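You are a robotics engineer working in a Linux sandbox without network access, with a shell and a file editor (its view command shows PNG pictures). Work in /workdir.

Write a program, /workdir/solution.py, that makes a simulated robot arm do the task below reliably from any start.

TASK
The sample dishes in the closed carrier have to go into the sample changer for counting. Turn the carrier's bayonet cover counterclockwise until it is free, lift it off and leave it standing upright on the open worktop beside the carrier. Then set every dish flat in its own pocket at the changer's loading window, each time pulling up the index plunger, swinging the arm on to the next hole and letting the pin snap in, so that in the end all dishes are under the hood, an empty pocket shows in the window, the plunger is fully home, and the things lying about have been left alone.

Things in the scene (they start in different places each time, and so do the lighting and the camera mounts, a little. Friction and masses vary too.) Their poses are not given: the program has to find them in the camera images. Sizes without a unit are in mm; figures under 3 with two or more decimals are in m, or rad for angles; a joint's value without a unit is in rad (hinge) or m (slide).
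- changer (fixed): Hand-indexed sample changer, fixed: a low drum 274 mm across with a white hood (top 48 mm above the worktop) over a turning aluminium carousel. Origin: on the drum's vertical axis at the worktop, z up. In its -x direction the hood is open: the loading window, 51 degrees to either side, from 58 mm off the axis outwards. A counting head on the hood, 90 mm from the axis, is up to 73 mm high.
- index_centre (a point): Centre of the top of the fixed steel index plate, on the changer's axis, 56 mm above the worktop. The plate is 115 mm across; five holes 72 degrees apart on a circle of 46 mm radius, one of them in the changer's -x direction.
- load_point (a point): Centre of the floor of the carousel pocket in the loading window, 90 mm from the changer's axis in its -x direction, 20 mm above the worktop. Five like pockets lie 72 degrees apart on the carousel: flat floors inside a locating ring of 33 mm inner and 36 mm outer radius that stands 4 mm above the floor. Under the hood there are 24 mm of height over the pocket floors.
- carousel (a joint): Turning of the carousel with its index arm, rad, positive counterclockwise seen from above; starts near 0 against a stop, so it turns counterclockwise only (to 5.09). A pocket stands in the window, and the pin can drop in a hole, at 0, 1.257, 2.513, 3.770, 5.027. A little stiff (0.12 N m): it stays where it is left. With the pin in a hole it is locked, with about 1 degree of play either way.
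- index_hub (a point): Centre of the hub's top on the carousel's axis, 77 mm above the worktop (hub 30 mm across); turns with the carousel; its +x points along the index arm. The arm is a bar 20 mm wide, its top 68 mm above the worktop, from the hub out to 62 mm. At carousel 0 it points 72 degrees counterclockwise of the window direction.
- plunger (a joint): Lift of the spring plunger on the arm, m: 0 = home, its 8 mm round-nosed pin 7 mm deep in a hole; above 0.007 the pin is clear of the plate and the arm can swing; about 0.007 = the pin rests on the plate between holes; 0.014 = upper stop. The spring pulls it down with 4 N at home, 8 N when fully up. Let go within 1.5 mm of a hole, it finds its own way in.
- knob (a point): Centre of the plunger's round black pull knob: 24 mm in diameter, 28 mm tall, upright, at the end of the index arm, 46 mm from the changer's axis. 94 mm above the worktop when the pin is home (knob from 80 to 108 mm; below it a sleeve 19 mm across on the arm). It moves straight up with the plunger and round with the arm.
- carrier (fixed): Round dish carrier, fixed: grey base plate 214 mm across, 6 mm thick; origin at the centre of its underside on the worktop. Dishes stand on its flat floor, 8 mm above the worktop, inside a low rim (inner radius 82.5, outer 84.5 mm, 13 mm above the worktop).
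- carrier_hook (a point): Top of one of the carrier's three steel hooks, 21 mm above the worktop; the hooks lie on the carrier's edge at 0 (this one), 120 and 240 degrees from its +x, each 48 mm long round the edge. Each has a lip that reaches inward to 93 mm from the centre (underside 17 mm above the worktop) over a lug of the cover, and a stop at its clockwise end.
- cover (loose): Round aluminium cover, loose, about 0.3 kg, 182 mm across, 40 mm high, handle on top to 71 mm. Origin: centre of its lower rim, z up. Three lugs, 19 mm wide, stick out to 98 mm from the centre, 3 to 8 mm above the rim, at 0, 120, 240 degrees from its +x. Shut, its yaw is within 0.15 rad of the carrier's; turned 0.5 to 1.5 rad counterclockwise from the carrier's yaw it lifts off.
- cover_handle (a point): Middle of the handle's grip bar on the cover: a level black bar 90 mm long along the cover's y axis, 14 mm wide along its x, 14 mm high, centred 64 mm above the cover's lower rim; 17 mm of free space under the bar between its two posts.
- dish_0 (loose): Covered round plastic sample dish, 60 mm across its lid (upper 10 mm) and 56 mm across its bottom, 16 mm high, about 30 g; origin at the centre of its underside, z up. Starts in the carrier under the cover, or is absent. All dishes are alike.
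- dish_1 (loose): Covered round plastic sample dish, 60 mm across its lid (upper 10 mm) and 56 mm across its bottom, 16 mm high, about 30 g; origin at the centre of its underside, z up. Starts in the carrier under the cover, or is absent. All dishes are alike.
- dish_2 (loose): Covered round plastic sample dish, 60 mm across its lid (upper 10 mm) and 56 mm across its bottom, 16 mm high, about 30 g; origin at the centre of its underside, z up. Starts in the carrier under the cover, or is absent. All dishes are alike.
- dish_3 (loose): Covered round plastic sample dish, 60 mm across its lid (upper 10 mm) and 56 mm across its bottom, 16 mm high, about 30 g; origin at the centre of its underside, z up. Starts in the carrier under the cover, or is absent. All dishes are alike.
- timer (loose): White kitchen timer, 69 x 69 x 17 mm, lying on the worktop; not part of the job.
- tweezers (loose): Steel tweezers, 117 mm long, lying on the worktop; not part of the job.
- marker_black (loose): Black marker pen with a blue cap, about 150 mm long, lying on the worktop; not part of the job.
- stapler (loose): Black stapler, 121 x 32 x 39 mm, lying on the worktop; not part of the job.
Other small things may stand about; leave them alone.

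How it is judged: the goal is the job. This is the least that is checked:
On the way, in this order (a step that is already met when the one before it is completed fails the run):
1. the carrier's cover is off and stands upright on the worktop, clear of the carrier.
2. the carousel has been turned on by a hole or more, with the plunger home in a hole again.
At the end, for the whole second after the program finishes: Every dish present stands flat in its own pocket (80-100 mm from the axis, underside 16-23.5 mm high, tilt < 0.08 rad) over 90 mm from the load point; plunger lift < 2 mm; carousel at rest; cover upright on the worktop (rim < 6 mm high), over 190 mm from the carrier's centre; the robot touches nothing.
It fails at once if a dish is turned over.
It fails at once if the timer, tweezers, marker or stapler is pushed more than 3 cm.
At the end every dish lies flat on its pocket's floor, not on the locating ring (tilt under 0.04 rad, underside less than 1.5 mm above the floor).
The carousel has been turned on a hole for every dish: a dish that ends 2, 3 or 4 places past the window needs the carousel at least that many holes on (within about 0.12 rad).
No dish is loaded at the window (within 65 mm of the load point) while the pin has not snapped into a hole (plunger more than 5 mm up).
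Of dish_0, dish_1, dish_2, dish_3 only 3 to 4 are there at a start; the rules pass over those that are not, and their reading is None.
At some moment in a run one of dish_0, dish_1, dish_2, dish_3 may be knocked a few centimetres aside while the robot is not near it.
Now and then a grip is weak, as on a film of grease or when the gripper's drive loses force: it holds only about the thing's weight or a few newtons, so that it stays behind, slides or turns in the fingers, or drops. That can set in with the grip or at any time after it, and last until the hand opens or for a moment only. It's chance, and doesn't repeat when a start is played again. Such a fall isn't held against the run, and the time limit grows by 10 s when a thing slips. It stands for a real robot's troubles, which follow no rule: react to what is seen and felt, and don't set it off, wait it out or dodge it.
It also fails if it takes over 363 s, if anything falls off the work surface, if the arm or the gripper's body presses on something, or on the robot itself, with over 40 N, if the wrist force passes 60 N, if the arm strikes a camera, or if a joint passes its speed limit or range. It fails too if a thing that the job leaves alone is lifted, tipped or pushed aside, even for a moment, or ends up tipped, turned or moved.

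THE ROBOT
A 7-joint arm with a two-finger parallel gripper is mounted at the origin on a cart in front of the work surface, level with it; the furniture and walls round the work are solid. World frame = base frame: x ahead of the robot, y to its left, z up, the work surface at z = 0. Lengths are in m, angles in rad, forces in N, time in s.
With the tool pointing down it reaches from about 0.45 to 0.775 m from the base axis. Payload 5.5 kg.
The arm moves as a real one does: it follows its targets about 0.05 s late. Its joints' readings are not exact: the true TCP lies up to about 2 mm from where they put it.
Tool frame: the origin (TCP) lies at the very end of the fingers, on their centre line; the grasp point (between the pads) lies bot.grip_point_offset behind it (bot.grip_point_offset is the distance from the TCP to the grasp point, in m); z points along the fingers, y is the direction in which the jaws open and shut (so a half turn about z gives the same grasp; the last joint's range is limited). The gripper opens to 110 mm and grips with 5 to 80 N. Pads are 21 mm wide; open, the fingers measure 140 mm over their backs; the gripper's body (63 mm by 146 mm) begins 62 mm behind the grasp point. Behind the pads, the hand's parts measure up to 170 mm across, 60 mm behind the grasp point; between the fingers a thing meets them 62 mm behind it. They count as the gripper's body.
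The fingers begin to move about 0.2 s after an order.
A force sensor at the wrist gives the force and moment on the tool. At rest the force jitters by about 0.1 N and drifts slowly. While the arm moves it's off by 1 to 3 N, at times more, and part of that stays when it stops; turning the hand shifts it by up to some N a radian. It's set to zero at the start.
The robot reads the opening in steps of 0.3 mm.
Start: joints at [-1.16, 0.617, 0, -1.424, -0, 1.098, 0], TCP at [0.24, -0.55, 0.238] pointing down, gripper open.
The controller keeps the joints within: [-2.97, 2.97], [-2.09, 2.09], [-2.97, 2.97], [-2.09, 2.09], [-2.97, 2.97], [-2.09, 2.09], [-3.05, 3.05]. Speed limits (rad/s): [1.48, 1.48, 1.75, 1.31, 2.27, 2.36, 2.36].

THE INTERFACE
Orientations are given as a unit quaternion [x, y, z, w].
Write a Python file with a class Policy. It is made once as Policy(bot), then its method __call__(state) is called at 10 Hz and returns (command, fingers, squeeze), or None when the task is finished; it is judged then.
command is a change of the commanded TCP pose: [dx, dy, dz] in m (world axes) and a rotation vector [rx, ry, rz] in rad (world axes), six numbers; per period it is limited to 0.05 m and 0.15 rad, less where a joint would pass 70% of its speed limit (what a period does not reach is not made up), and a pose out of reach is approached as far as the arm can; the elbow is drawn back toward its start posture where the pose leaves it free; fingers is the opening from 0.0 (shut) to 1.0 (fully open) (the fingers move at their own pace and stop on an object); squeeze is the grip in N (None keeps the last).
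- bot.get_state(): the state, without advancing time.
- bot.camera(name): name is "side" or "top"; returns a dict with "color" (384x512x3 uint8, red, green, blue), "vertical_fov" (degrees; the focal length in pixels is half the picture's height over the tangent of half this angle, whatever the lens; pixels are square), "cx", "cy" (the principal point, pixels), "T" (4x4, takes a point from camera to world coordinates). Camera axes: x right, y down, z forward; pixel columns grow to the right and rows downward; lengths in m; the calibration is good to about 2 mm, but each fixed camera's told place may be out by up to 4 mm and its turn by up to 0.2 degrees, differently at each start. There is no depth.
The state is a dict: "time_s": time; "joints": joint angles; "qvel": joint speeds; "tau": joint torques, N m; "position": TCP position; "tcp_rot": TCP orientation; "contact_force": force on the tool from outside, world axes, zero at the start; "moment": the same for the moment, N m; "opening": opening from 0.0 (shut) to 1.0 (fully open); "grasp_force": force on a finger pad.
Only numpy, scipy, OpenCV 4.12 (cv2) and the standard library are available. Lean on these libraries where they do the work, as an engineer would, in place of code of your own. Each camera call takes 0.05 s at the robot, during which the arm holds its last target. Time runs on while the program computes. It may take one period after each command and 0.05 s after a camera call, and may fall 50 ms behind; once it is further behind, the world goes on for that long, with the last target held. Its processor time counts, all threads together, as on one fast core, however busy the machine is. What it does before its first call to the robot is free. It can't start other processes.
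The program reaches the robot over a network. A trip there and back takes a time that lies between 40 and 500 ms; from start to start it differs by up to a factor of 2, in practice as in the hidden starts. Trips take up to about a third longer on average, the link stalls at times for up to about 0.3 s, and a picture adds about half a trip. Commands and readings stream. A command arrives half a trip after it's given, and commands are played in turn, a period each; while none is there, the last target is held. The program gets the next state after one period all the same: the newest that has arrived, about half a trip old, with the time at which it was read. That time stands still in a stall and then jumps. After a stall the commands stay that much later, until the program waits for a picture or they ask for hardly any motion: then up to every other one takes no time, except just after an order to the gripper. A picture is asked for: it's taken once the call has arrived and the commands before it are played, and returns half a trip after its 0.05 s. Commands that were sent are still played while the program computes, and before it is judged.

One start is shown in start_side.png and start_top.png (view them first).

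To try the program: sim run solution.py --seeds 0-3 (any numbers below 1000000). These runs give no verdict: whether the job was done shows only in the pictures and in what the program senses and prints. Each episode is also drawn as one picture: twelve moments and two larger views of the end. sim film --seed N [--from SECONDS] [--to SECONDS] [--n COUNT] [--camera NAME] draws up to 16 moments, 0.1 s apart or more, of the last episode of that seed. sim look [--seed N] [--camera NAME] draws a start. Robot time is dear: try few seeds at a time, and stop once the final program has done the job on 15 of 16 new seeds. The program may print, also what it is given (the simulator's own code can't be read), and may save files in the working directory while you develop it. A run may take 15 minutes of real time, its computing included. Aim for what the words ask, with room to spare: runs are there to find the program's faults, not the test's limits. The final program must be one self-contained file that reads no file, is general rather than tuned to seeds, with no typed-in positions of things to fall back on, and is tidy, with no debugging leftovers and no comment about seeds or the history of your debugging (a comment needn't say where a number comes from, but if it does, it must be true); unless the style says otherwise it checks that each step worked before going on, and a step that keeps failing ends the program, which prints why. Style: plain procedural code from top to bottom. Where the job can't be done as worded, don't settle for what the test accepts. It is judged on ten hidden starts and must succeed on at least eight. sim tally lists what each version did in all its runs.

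View /workdir/start_side.png

View /workdir/start_top.png

```bash
cd /workdir; ls -la; sim --help; sim run --help; sim look --help; sim film --help; nproc; python3 -V
```

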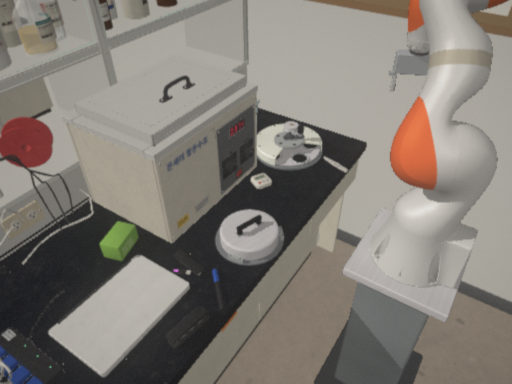

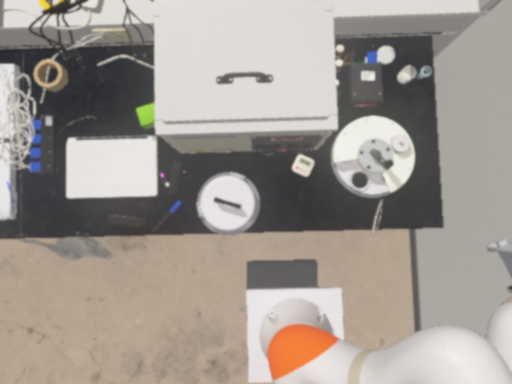

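```text
total 500
drwxr-xr-x  3 agent agent   4096 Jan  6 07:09 .
drwxr-xr-x 23 root  root    4096 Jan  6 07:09 ..
drwxr-xr-x  2 agent agent   4096 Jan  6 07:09 pics
-rw-r--r--  1 agent agent 265794 Jan  1  1970 start_side.png
-rw-r--r--  1 agent agent 231466 Jan  1  1970 start_top.png
usage: sim [-h] {run,look,film,tally} ...

positional arguments:
  {run,look,film,tally}

options:
  -h, --help            show this help message and exit
usage: sim run [-h] [--seeds SEEDS] [--film] program

positional arguments:
  program

options:
  -h, --help     show this help message and exit
  --seeds SEEDS
  --film
usage: sim look [-h] [--seed SEED] [--camera CAMERA]

options:
  -h, --help       show this help message and exit
  --seed SEED
  --camera CAMERA
usage: sim film [-h] [--seed SEED] [--from START] [--to STOP] [--n N]
                [--camera CAMERA]

options:
  -h, --help       show this help message and exit
  --seed SEED
  --from START
  --to STOP
  --n N
  --camera CAMERA
4
Python 3.13.15
```

```bash
cd /workdir; for s in 0 1 2 3 4 5; do sim look --seed $s --camera top; done; sim look --seed 1; ls -la pics; python3 -c "import scipy,cv2,numpy;print(scipy.__version__,numpy.__version__)"; python3 -c "import matplotlib"; sim tally
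```

```text
picture: /workdir/pics/look_1.png
picture: /workdir/pics/look_2.png
picture: /workdir/pics/look_3.png
picture: /workdir/pics/look_4.png
picture: /workdir/pics/look_5.png
picture: /workdir/pics/look_6.png
picture: /workdir/pics/look_7.png
total 1732
drwxr-xr-x 2 agent agent   4096 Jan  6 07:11 .
drwxr-xr-x 3 agent agent   4096 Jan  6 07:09 ..
-rw-r--r-- 1 agent agent 243402 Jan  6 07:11 look_1.png
-rw-r--r-- 1 agent agent 242013 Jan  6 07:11 look_2.png
-rw-r--r-- 1 agent agent 246724 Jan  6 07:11 look_3.png
-rw-r--r-- 1 agent agent 243755 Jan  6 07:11 look_4.png
-rw-r--r-- 1 agent agent 247444 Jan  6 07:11 look_5.png
-rw-r--r-- 1 agent agent 247649 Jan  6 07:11 look_6.png
-rw-r--r-- 1 agent agent 276814 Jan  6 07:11 look_7.png
1.16.1 2.3.5
no runs yet
Traceback (most recent call last):
  File "<string>", line 1, in <module>
    import matplotlib
ModuleNotFoundError: No module named 'matplotlib'
```

```bash
cd /workdir; mkdir -p d; cat > cap.py <<'E'
import numpy as np, pickle, time, os
class Policy:
    def __init__(s,bot):
        s.bot=bot
    def __call__(s,st):
        b=s.bot
        print(st, b.grip_point_offset)
        out={}
        for n in ('top','side'):
            out[n]=[b.camera(n) for _ in range(3)]
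            print(n,{k:v for k,v in out[n][0].items() if k!='color'})
        print(b.get_state()['time_s'], os.getcwd(), [a for a in dir(b) if a[0]!='_'])
        k=0
        while os.path.exists(f'd/cap{k}.pkl'):k+=1
        pickle.dump(out,open(f'd/cap{k}.pkl','wb'))
        print('saved',k)
        return None
E
time sim run cap.py --seeds 0-1; ls d
python3 -c "
import cv2,numpy as np
im=[cv2.imread(f'pics/look_{i}.png')[20:260,40:470] for i in range(1,7)]
im=[cv2.resize(i,None,fx=2,fy=2,interpolation=cv2.INTER_CUBIC) for i in im]
cv2.imwrite('d/m.png',np.vstack([np.hstack(im[i:i+2]) for i in (0,2,4)]))"
```

View /workdir/d/m.png

```text
seed 0: ran (3.28 s)
  peaks (forces smoothed over 0.04 s; joint_speed as a share of its limit): {'wrist_N': 0.03, 'joint_speed': 0.0}
  printed:
    {'time_s': 0.0, 'joints': array([-1.16000822e+00,  6.17295580e-01,  1.57961858e-05, -1.42439633e+00,
            1.94169753e-09,  1.09827866e+00,  1.56273725e-05]), 'qvel': array([-0.00207925, -0.00095368, -0.00191291, -0.00047758,  0.00110985,
            0.00305296,  0.00041934]), 'tau': array([-1.22529383e-02, -6.03217576e+01, -5.58467879e-01,  2.47340876e+01,
           -6.52903731e-01,  7.03478210e-03,  1.17011363e-02]), 'position': array([ 0.23962097, -0.55011168,  0.23751421]), 'tcp_rot': array([ 5.48028349e-01,  8.36459366e-01, -4.40639321e-04,  6.80917505e-04]), 'contact_force': array([0., 0., 0.]), 'moment': array([-0.00180645, -0.00116848, -0.00271718]), 'grasp_force': 0.0, 'opening': 0.9998552036199095} 0.0125
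    top {'vertical_fov': 50.38564243008758, 'cx': 250.13872747431913, 'cy': 186.73510282180777, 'T': array([[ 0.00411113, -0.99840752,  0.05626306,  0.41727017],
           [-0.99999021, -0.0041967 , -0.00140289,  0.13889776],
           [ 0.00163678, -0.05625674, -0.99841499,  1.39558349],
           [ 0.        ,  0.        ,  0.        ,  1.        ]])}
    side {'vertical_fov': 49.966754834842284, 'cx': 259.30064707104043, 'cy': 195.03086780856788, 'T': array([[-0.83579785, -0.33997051,  0.43111716, -0.10088318],
           [-0.54888953,  0.53561322, -0.64174665,  0.9607515 ],
           [-0.01273712, -0.77300616, -0.63427063,  0.92758569],
           [ 0.        ,  0.        ,  0.        ,  1.        ]])}
    1.8917 /workdir ['PlanningError', 'camera', 'get_state', 'grip_point_offset']
    saved 0
seed 1: ran (3.67 s)
  peaks (forces smoothed over 0.04 s; joint_speed as a share of its limit): {'wrist_N': 0.03, 'joint_speed': 0.0}
  printed:
    {'time_s': 0.0, 'joints': array([-1.15999824e+00,  6.17304731e-01,  1.87155779e-06, -1.42440627e+00,
            2.82251228e-06,  1.09830507e+00, -4.10822492e-06]), 'qvel': array([-0.00175657, -0.00013421,  0.002297  ,  0.00143134,  0.00138684,
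            0.00137803,  0.00105152]), 'tau': array([-1.05423606e-02, -6.03090293e+01, -5.52348911e-01,  2.47492393e+01,
           -6.41565503e-01,  1.19233496e-02,  1.15018450e-02]), 'position': array([ 0.23961468, -0.55009999,  0.23750517]), 'tcp_rot': array([ 5.48021211e-01,  8.36464064e-01, -4.30499193e-04,  6.60363451e-04]), 'contact_force': array([0., 0., 0.]), 'moment': array([ 0.00268134, -0.00613479,  0.00181504]), 'grasp_force': 0.0, 'opening': 0.9998552036199095} 0.0125
    top {'vertical_fov': 50.38564243008758, 'cx': 250.13872747431913, 'cy': 186.73510282180777, 'T': array([[-0.01938631, -0.99931543,  0.0315094 ,  0.41951995],
           [-0.9997859 ,  0.01914816, -0.00784236,  0.1274522 ],
           [ 0.00723365, -0.03165469, -0.99947269,  1.39268773],
           [ 0.        ,  0.        ,  0.        ,  1.        ]])}
    side {'vertical_fov': 49.966754834842284, 'cx': 259.30064707104043, 'cy': 195.03086780856788, 'T': array([[-0.84550734, -0.34253058,  0.40962196, -0.08335667],
           [-0.53392528,  0.5515569 , -0.64086565,  0.965951  ],
           [-0.00641374, -0.76056413, -0.64923114,  0.9505479 ],
           [ 0.        ,  0.        ,  0.        ,  1.        ]])}
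    2.2417 /workdir ['PlanningError', 'camera', 'get_state', 'grip_point_offset']
    saved 1
2 run
cap0.pkl
cap1.pkl

real	0m6.006s
user	0m0.011s
sys	0m0.015s
```

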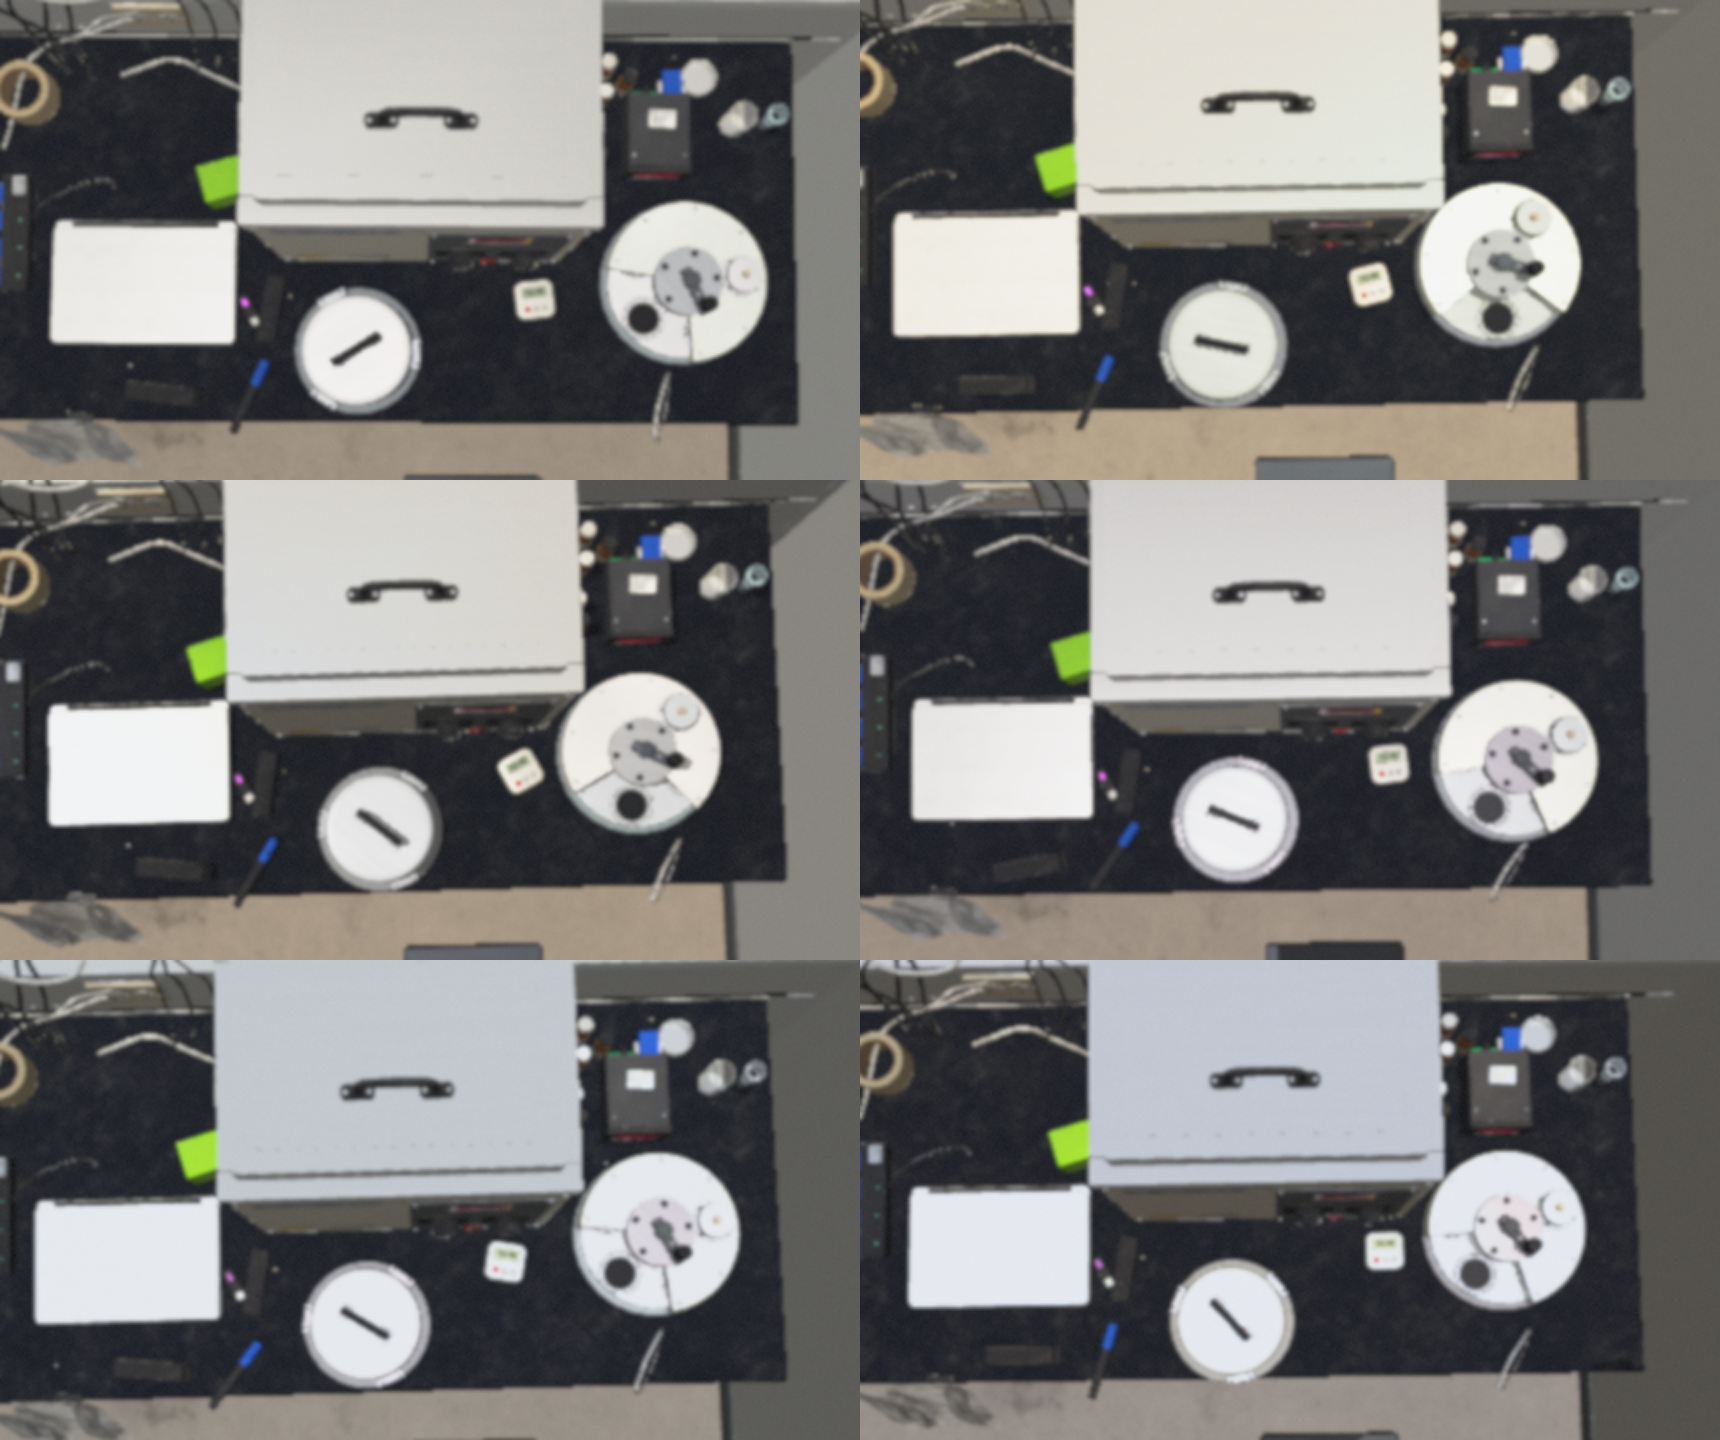

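```bash
cd /workdir; cat > u.py <<'E'
import numpy as np, cv2, pickle
def proj(c,P):
    f=192/np.tan(np.radians(c['vertical_fov'])/2); T=c['T']
    q=(np.asarray(P)-T[:3,3])@T[:3,:3]
    return np.stack([f*q[...,0]/q[...,2]+c['cx'],f*q[...,1]/q[...,2]+c['cy']],-1)
def rect(c,x0,x1,y0,y1,z,res,grid=0.1,gamma=1):
    X,Y=np.meshgrid(np.arange(x1,x0,-res),np.arange(y1,y0,-res),indexing='ij')
    uv=proj(c,np.stack([X,Y,0*X+z],-1)).astype(np.float32)
    im=cv2.remap(np.ascontiguousarray(c['color'][...,::-1]),uv[...,0],uv[...,1],cv2.INTER_CUBIC)
    im=(255*(im/255)**gamma).astype(np.uint8)
    if grid:
      for x in np.arange(np.ceil(x0/grid)*grid,x1,grid):
        r=int(round((x1-x)/res)); im[min(r,len(im)-1),::3]=(0,255,0); cv2.putText(im,f'{x:.2f}',(0,r),0,.4,(0,0,255))
      for y in np.arange(np.ceil(y0/grid)*grid,y1,grid):
        r=int(round((y1-y)/res)); im[::3,min(r,im.shape[1]-1)]=(0,255,0); cv2.putText(im,f'{y:.2f}',(r,12),0,.4,(0,0,255))
    return im
E
python3 -c "
from u import *
d=pickle.load(open('d/cap0.pkl','rb'))
cv2.imwrite('d/m.png',np.vstack([rect(d[n][0],.3,.9,-.55,.75,0,.001,gamma=.7) for n in ('top','side')]))
a=[]
for k in (0,1):
  d=pickle.load(open(f'd/cap{k}.pkl','rb'))
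  a.append(np.hstack([cv2.resize(d['top'][0]['color'][100:210,320:440,::-1],None,fx=7,fy=7,interpolation=cv2.INTER_CUBIC),cv2.resize(d['side'][0]['color'][90:200,230:350,::-1],None,fx=7,fy=7,interpolation=cv2.INTER_CUBIC)]))
cv2.imwrite('d/m2.png',np.vstack(a))
print(np.std(d['top'][0]['color'].astype(float)-d['top'][1]['color']))
"
```

View /workdir/d/m.png

View /workdir/d/m2.png

```text
1.277089623892466
```

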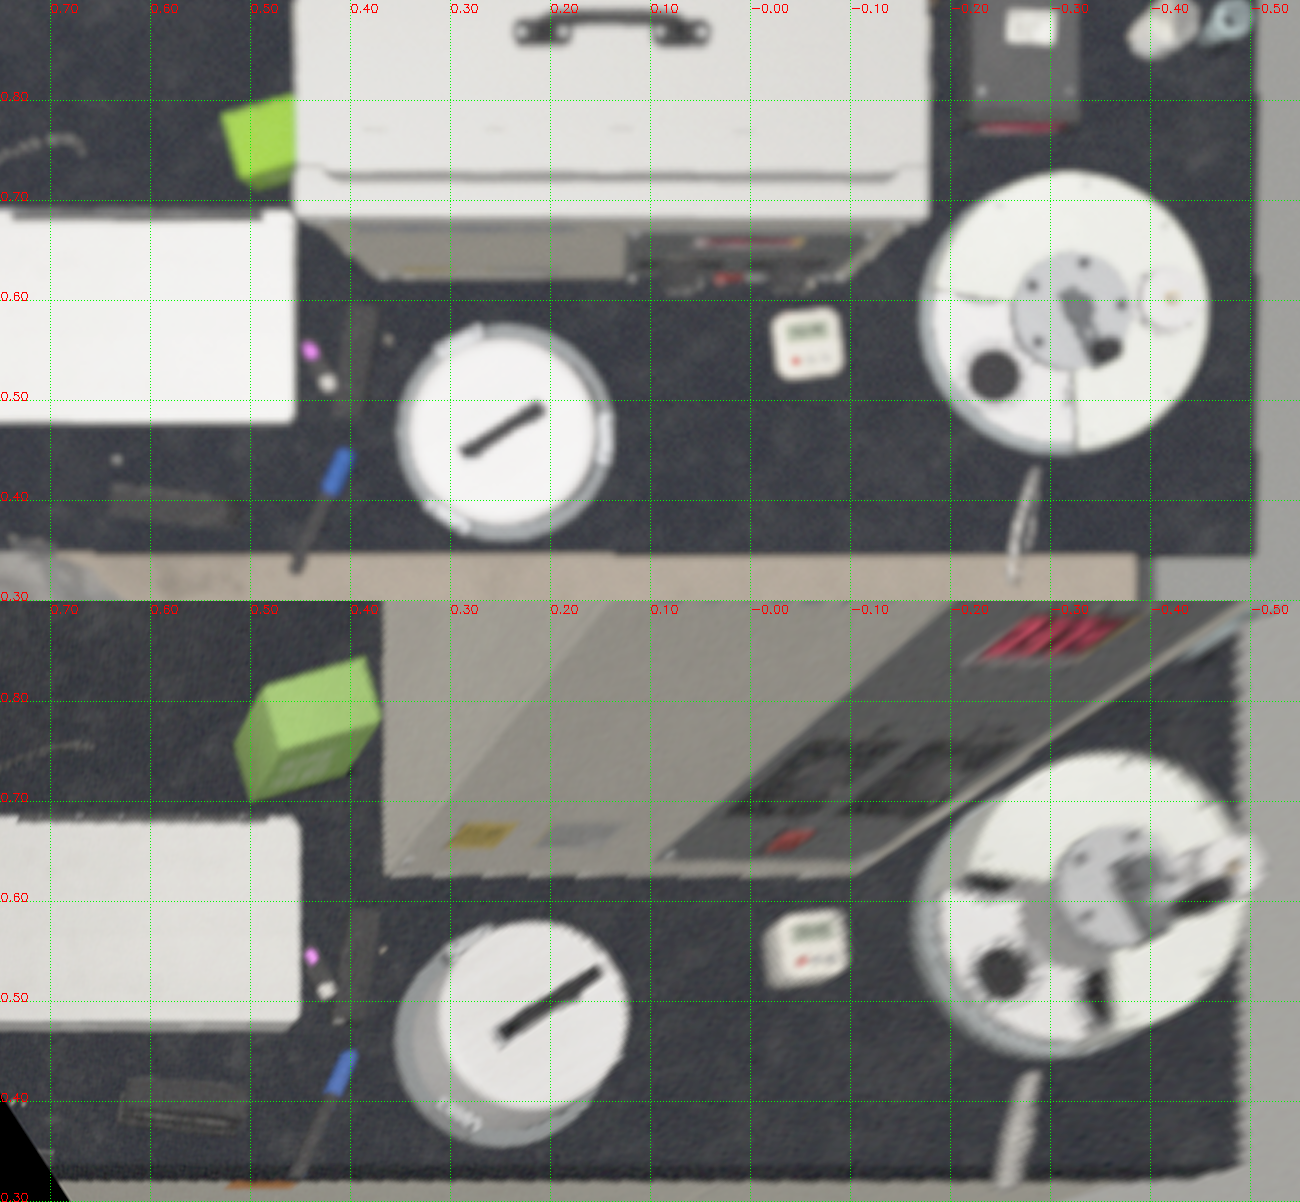

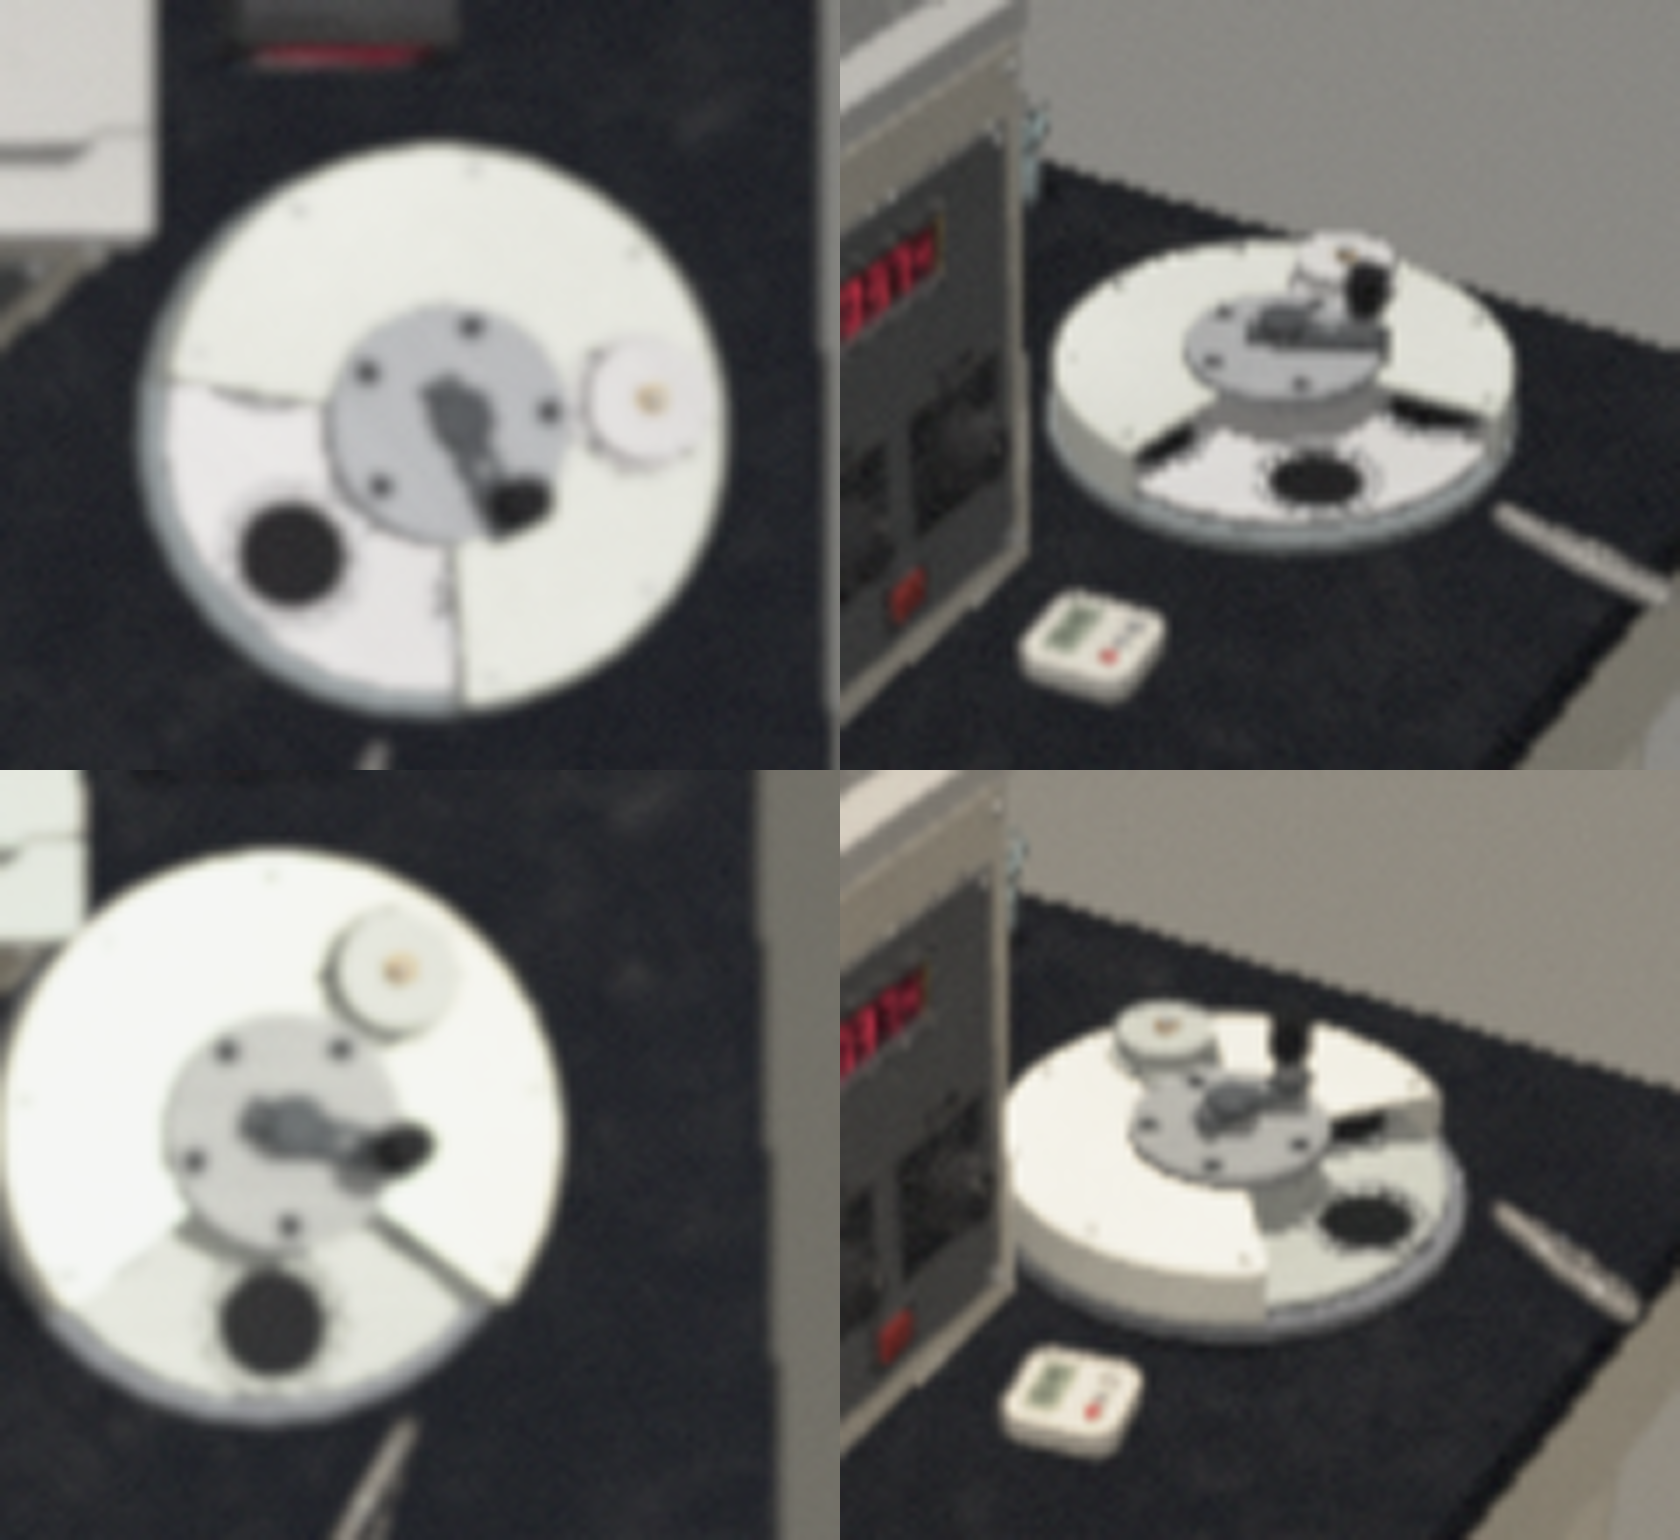

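```bash
cd /workdir; sed -i 's/range(3)/range(1)/; /print/d' cap.py; sim run cap.py --seeds 2-11 | grep ran
python3 -c "
from u import *
a=[rect(pickle.load(open(f'd/cap{k}.pkl','rb'))['top'][0],.3,.76,-.5,.5,0,.00165,gamma=.6) for k in range(12)]
cv2.imwrite('d/m.png',np.vstack([np.hstack(a[i:i+3]) for i in (0,3,6,9)]))"
```

View /workdir/d/m.png

```text
seed 2: ran (1.79 s)
seed 3: ran (2.03 s)
seed 4: ran (1.82 s)
seed 5: ran (2.0 s)
seed 6: ran (1.99 s)
seed 7: ran (1.89 s)
seed 8: ran (1.97 s)
seed 9: ran (1.78 s)
seed 10: ran (1.8 s)
seed 11: ran (1.94 s)
```

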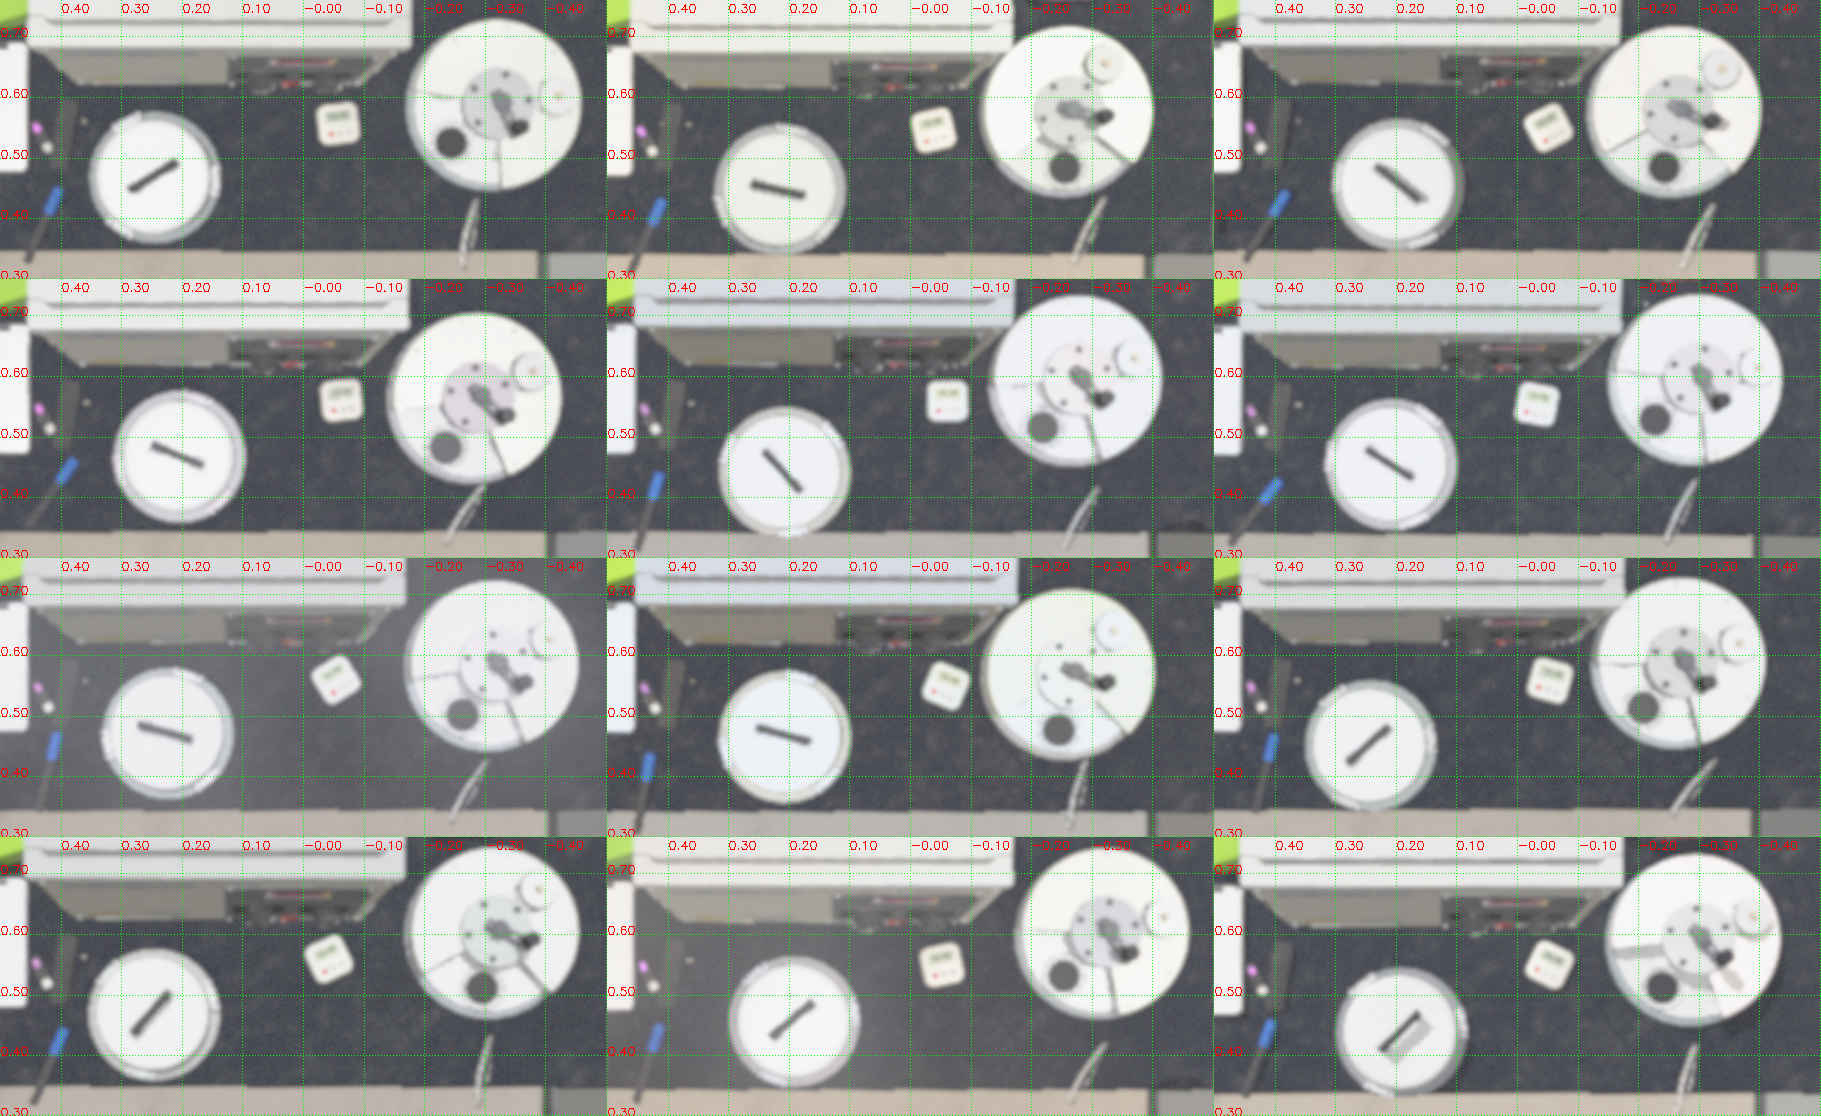

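```bash
cd /workdir; cat > per.py <<'E'
import cv2
import numpy as np
from scipy import ndimage, optimize

DRUM_R, HOOD_Z, PLATE_Z = 0.137, 0.048, 0.056
HOLE_CIRCLE, POCKET_CIRCLE, POCKET_Z, STEP = 0.046, 0.090, 0.020, 2*np.pi/5
CARRIER_R=0.107

def unit(a):
    return np.stack([np.cos(a), np.sin(a)], -1)

def bearing(v):
    return np.arctan2(v[1], v[0])

def project(cam, xy, z):
    xy = np.asarray(xy)
    world = np.concatenate([xy, np.broadcast_to(z, xy.shape[:-1])[..., None]], -1)
    local = (world - cam["T"][:3, 3]) @ cam["T"][:3, :3]
    focal = cam["color"].shape[0] / 2 / np.tan(np.radians(cam["vertical_fov"]) / 2)
    return focal * local[..., :2] / local[..., 2:] + [cam["cx"], cam["cy"]]

def colours(cam, xy, z):
    uv = project(cam, xy, z).astype(np.float32)
    flat = uv.reshape(-1, uv.shape[-2], 2)
    out = cv2.remap(cam["color"].astype(np.float32), flat, None, cv2.INTER_CUBIC)
    return out.reshape(uv.shape[:-1] + (3,))

def grey(cam, xy, z):
    return colours(cam, xy, z).mean(-1)

def grid(centre, half, cell):
    half = np.broadcast_to(half, 2)
    axes = [c + cell * np.arange(-round(h / cell), round(h / cell) + 1) for c, h in zip(centre, half)]
    return np.stack(np.meshgrid(*axes, indexing="ij"), -1)

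def norm(v):
    return np.linalg.norm(v, axis=-1)

def find_disc(cam, radius, z):
    cell = 0.004
    xy = grid((0.55, 0), (0.4, 0.7), cell)
    r = norm(grid((0, 0), radius + 0.02, cell))
    inside = (r > radius - 0.03) & (r < radius - 0.008)
    outside = (r > radius + 0.006) & (r < radius + 0.02)
    score = cv2.filter2D(grey(cam, xy, z), -1, inside / inside.sum() - outside / outside.sum())
    best = np.unravel_index(score.argmax(), score.shape)
    return xy[best], score[best]

def fit_circle(cam, centre, radius, z, angles, sign=1, span=0.008, free=False):
    offsets = np.arange(-span, span, 0.00025)
    for _ in range(2):
        rays = centre + unit(angles)[:, None] * (radius + offsets)[None, :, None]
        slope = -sign * ndimage.gaussian_filter1d(grey(cam, rays, z), 5, axis=1, order=1, mode="nearest")
        edge = rays[np.arange(len(angles)), slope.argmax(1)]
        fit = optimize.least_squares(lambda p: (norm(edge - p[:2]) - radius - p[2]*free) * 1000, [*centre, 0], loss="cauchy", f_scale=0.7)
        centre = fit.x[:2]
    return centre, radius+fit.x[2], np.median(abs(fit.fun))

def dark_spot(cam, centre, half, z, level=0.5):
    xy = grid(centre, half, 0.0005)
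    g = grey(cam, xy, z)
    inside = norm(xy - centre) < half
    lo, hi = g[inside].min(), np.percentile(g[inside], 85)
    w = np.clip(lo + level * (hi - lo) - g, 0, None) * inside
    return (xy * w[..., None]).sum((0, 1)) / w.sum()
E
cat > t1.py <<'E'
from u import *
from per import *
np.set_printoptions(precision=1,suppress=True,linewidth=200)
A=np.linspace(0,2*np.pi,90,endpoint=False)
for k in range(12):
    d=pickle.load(open(f'd/cap{k}.pkl','rb')); c=d['top'][0]; s=d['side'][0]
    ch,sc=find_disc(c,.137,.04); ca,sc2=find_disc(c,.107,.01)
    away=bearing(ch-c['T'][:2,3])
    ring=ch+unit(A)[:,None]*np.linspace(.075,.105,7)[None,:,None]
    w=A[ndimage.uniform_filter1d(grey(c,ring,.02).mean(1),5,mode='wrap').argmin()]
    p,pr,pe=fit_circle(c,ch+.09*unit(w),.025,.02,A,-1,free=True)
    w=bearing(p-ch)
    aa=np.array([a for a in A if np.cos(a-w)<.5 and np.cos(a-away)>-.1])
    h,hr,he=fit_circle(c,ch,.137,.048,aa,free=True,span=.012)
    w=bearing(p-h)
    holes=np.array([dark_spot(c,dark_spot(c,h+.046*unit(w+i*STEP),.009,.056),.007,.056) for i in (0,2,3,4)])
    f=optimize.least_squares(lambda x:(x[:2]+.046*unit(x[2]+STEP*np.array([0,2,3,4]))-holes).ravel()*1000,[*h,w])
    cc,cr,ce=fit_circle(c,ca,.107,.006,A,free=True)
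    kn=dark_spot(c,f.x[:2]+.046*unit(f.x[2]+STEP),.022,.096,.3)
    ps,psr,_=fit_circle(s,p,.025,.02,A,-1,free=True,span=.012)
    print(k,int(sc),int(sc2),'ch',f.x[:2]*1e3,'hood-ch',(h-f.x[:2])*1e3,np.array([hr*1e3,he]),'holeres %.1f'%abs(f.fun).max(),'pocket r,d,dang',np.array([pr*1e3,norm(p-f.x[:2])*1e3,np.degrees(bearing(p-f.x[:2])-f.x[2]+np.pi)%360-180]),'w %.0f'%np.degrees(w),'knob',(kn-f.x[:2]-.046*unit(f.x[2]+STEP))*1e3,'side',(ps-p)*1e3,'car',cc*1e3,np.array([cr*1e3,ce]))
E
python3 t1.py
```

```text
0 177 159 ch [ 583.8 -305. ] hood-ch [-0.5  1.4] [133.7   0.4] holeres 0.1 pocket r,d,dang [25.3 90.   0.3] w 133 knob [-1.1  4.3] side [-8.3 12.3] car [467.7 244.5] [108.1   0.4]
1 174 137 ch [ 572.9 -248.3] hood-ch [-0.4  1.3] [134.    0.4] holeres 0.2 pocket r,d,dang [25.5 89.7  0.1] w -179 knob [-1.9  6.4] side [ 1.  -7.8] car [447.3 214.5] [107.7   0.6]
2 173 143 ch [ 572.6 -251.4] hood-ch [-0.8  1.7] [134.2   0.4] holeres 0.2 pocket r,d,dang [25.3 90.   0.3] w 172 knob [-1.9  2.6] side [-0.2 12. ] car [456.2 195.2] [108.    0.4]
3 181 166 ch [ 561.  -273.5] hood-ch [-0.8  1.2] [134.2   0.4] holeres 0.4 pocket r,d,dang [25.9 90.4  0.1] w 152 knob [-0.8  7.2] side [ 2.8 -3.9] car [467.5 203.9] [108.2   0.6]
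4 175 152 ch [ 588.5 -263.3] hood-ch [-0.  -0.1] [132.9   0.3] holeres 0.3 pocket r,d,dang [25.3 89.8  0.2] w 146 knob [-1.7  7.5] side [1.6 0. ] car [441.8 206.8] [107.6   0.6]
5 176 163 ch [ 591.2 -284.6] hood-ch [-0.7  1.2] [133.3   0.4] holeres 0.3 pocket r,d,dang [25.5 89.8  0.6] w 136 knob [-1.4  5.5] side [3.7 4.1] car [454.7 207.3] [107.7   0.5]
6 156 144 ch [ 579.1 -301.5] hood-ch [-0.8  1.4] [134.3   0.4] holeres 0.4 pocket r,d,dang [25.9 90.   0. ] w 151 knob [-2.1  5.4] side [-1.   1.7] car [470.8 222.7] [107.5   0.4]
7 173 174 ch [ 565.1 -252. ] hood-ch [-0.4  0.7] [133.2   0.5] holeres 0.3 pocket r,d,dang [25.8 90.1  0.1] w 172 knob [-1.7  5.4] side [  2.2 -10.2] car [465.3 206.9] [108.3   0.5]
8 173 150 ch [ 583.5 -257.1] hood-ch [0.  1.4] [133.9   0.4] holeres 0.2 pocket r,d,dang [25.6 89.6 -0.2] w 144 knob [-1.6  7.7] side [-0.9 -0.8] car [451.2 241.4] [107.8   0.6]
9 180 163 ch [ 598.3 -302.1] hood-ch [-0.4  1.5] [133.9   0.5] holeres 0.2 pocket r,d,dang [25.6 89.6  0.2] w 172 knob [-2.9  6.1] side [-7.4 16.1] car [467.3 245.5] [108.3   0.6]
10 185 135 ch [ 597.7 -307. ] hood-ch [-0.6  0.9] [133.5   0.3] holeres 0.1 pocket r,d,dang [25.1 90.1  0.3] w 139 knob [-1.   6.8] side [-2.4  8.1] car [456.3 191.3] [107.4   0.5]
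11 181 136 ch [ 586.7 -281.6] hood-ch [-0.6  1.4] [134.1   0.4] holeres 0.2 pocket r,d,dang [25.3 89.9  0.2] w 148 knob [-2.   3.9] side [14.   0.9] car [437.6 191.1] [107.5   0.7]
```

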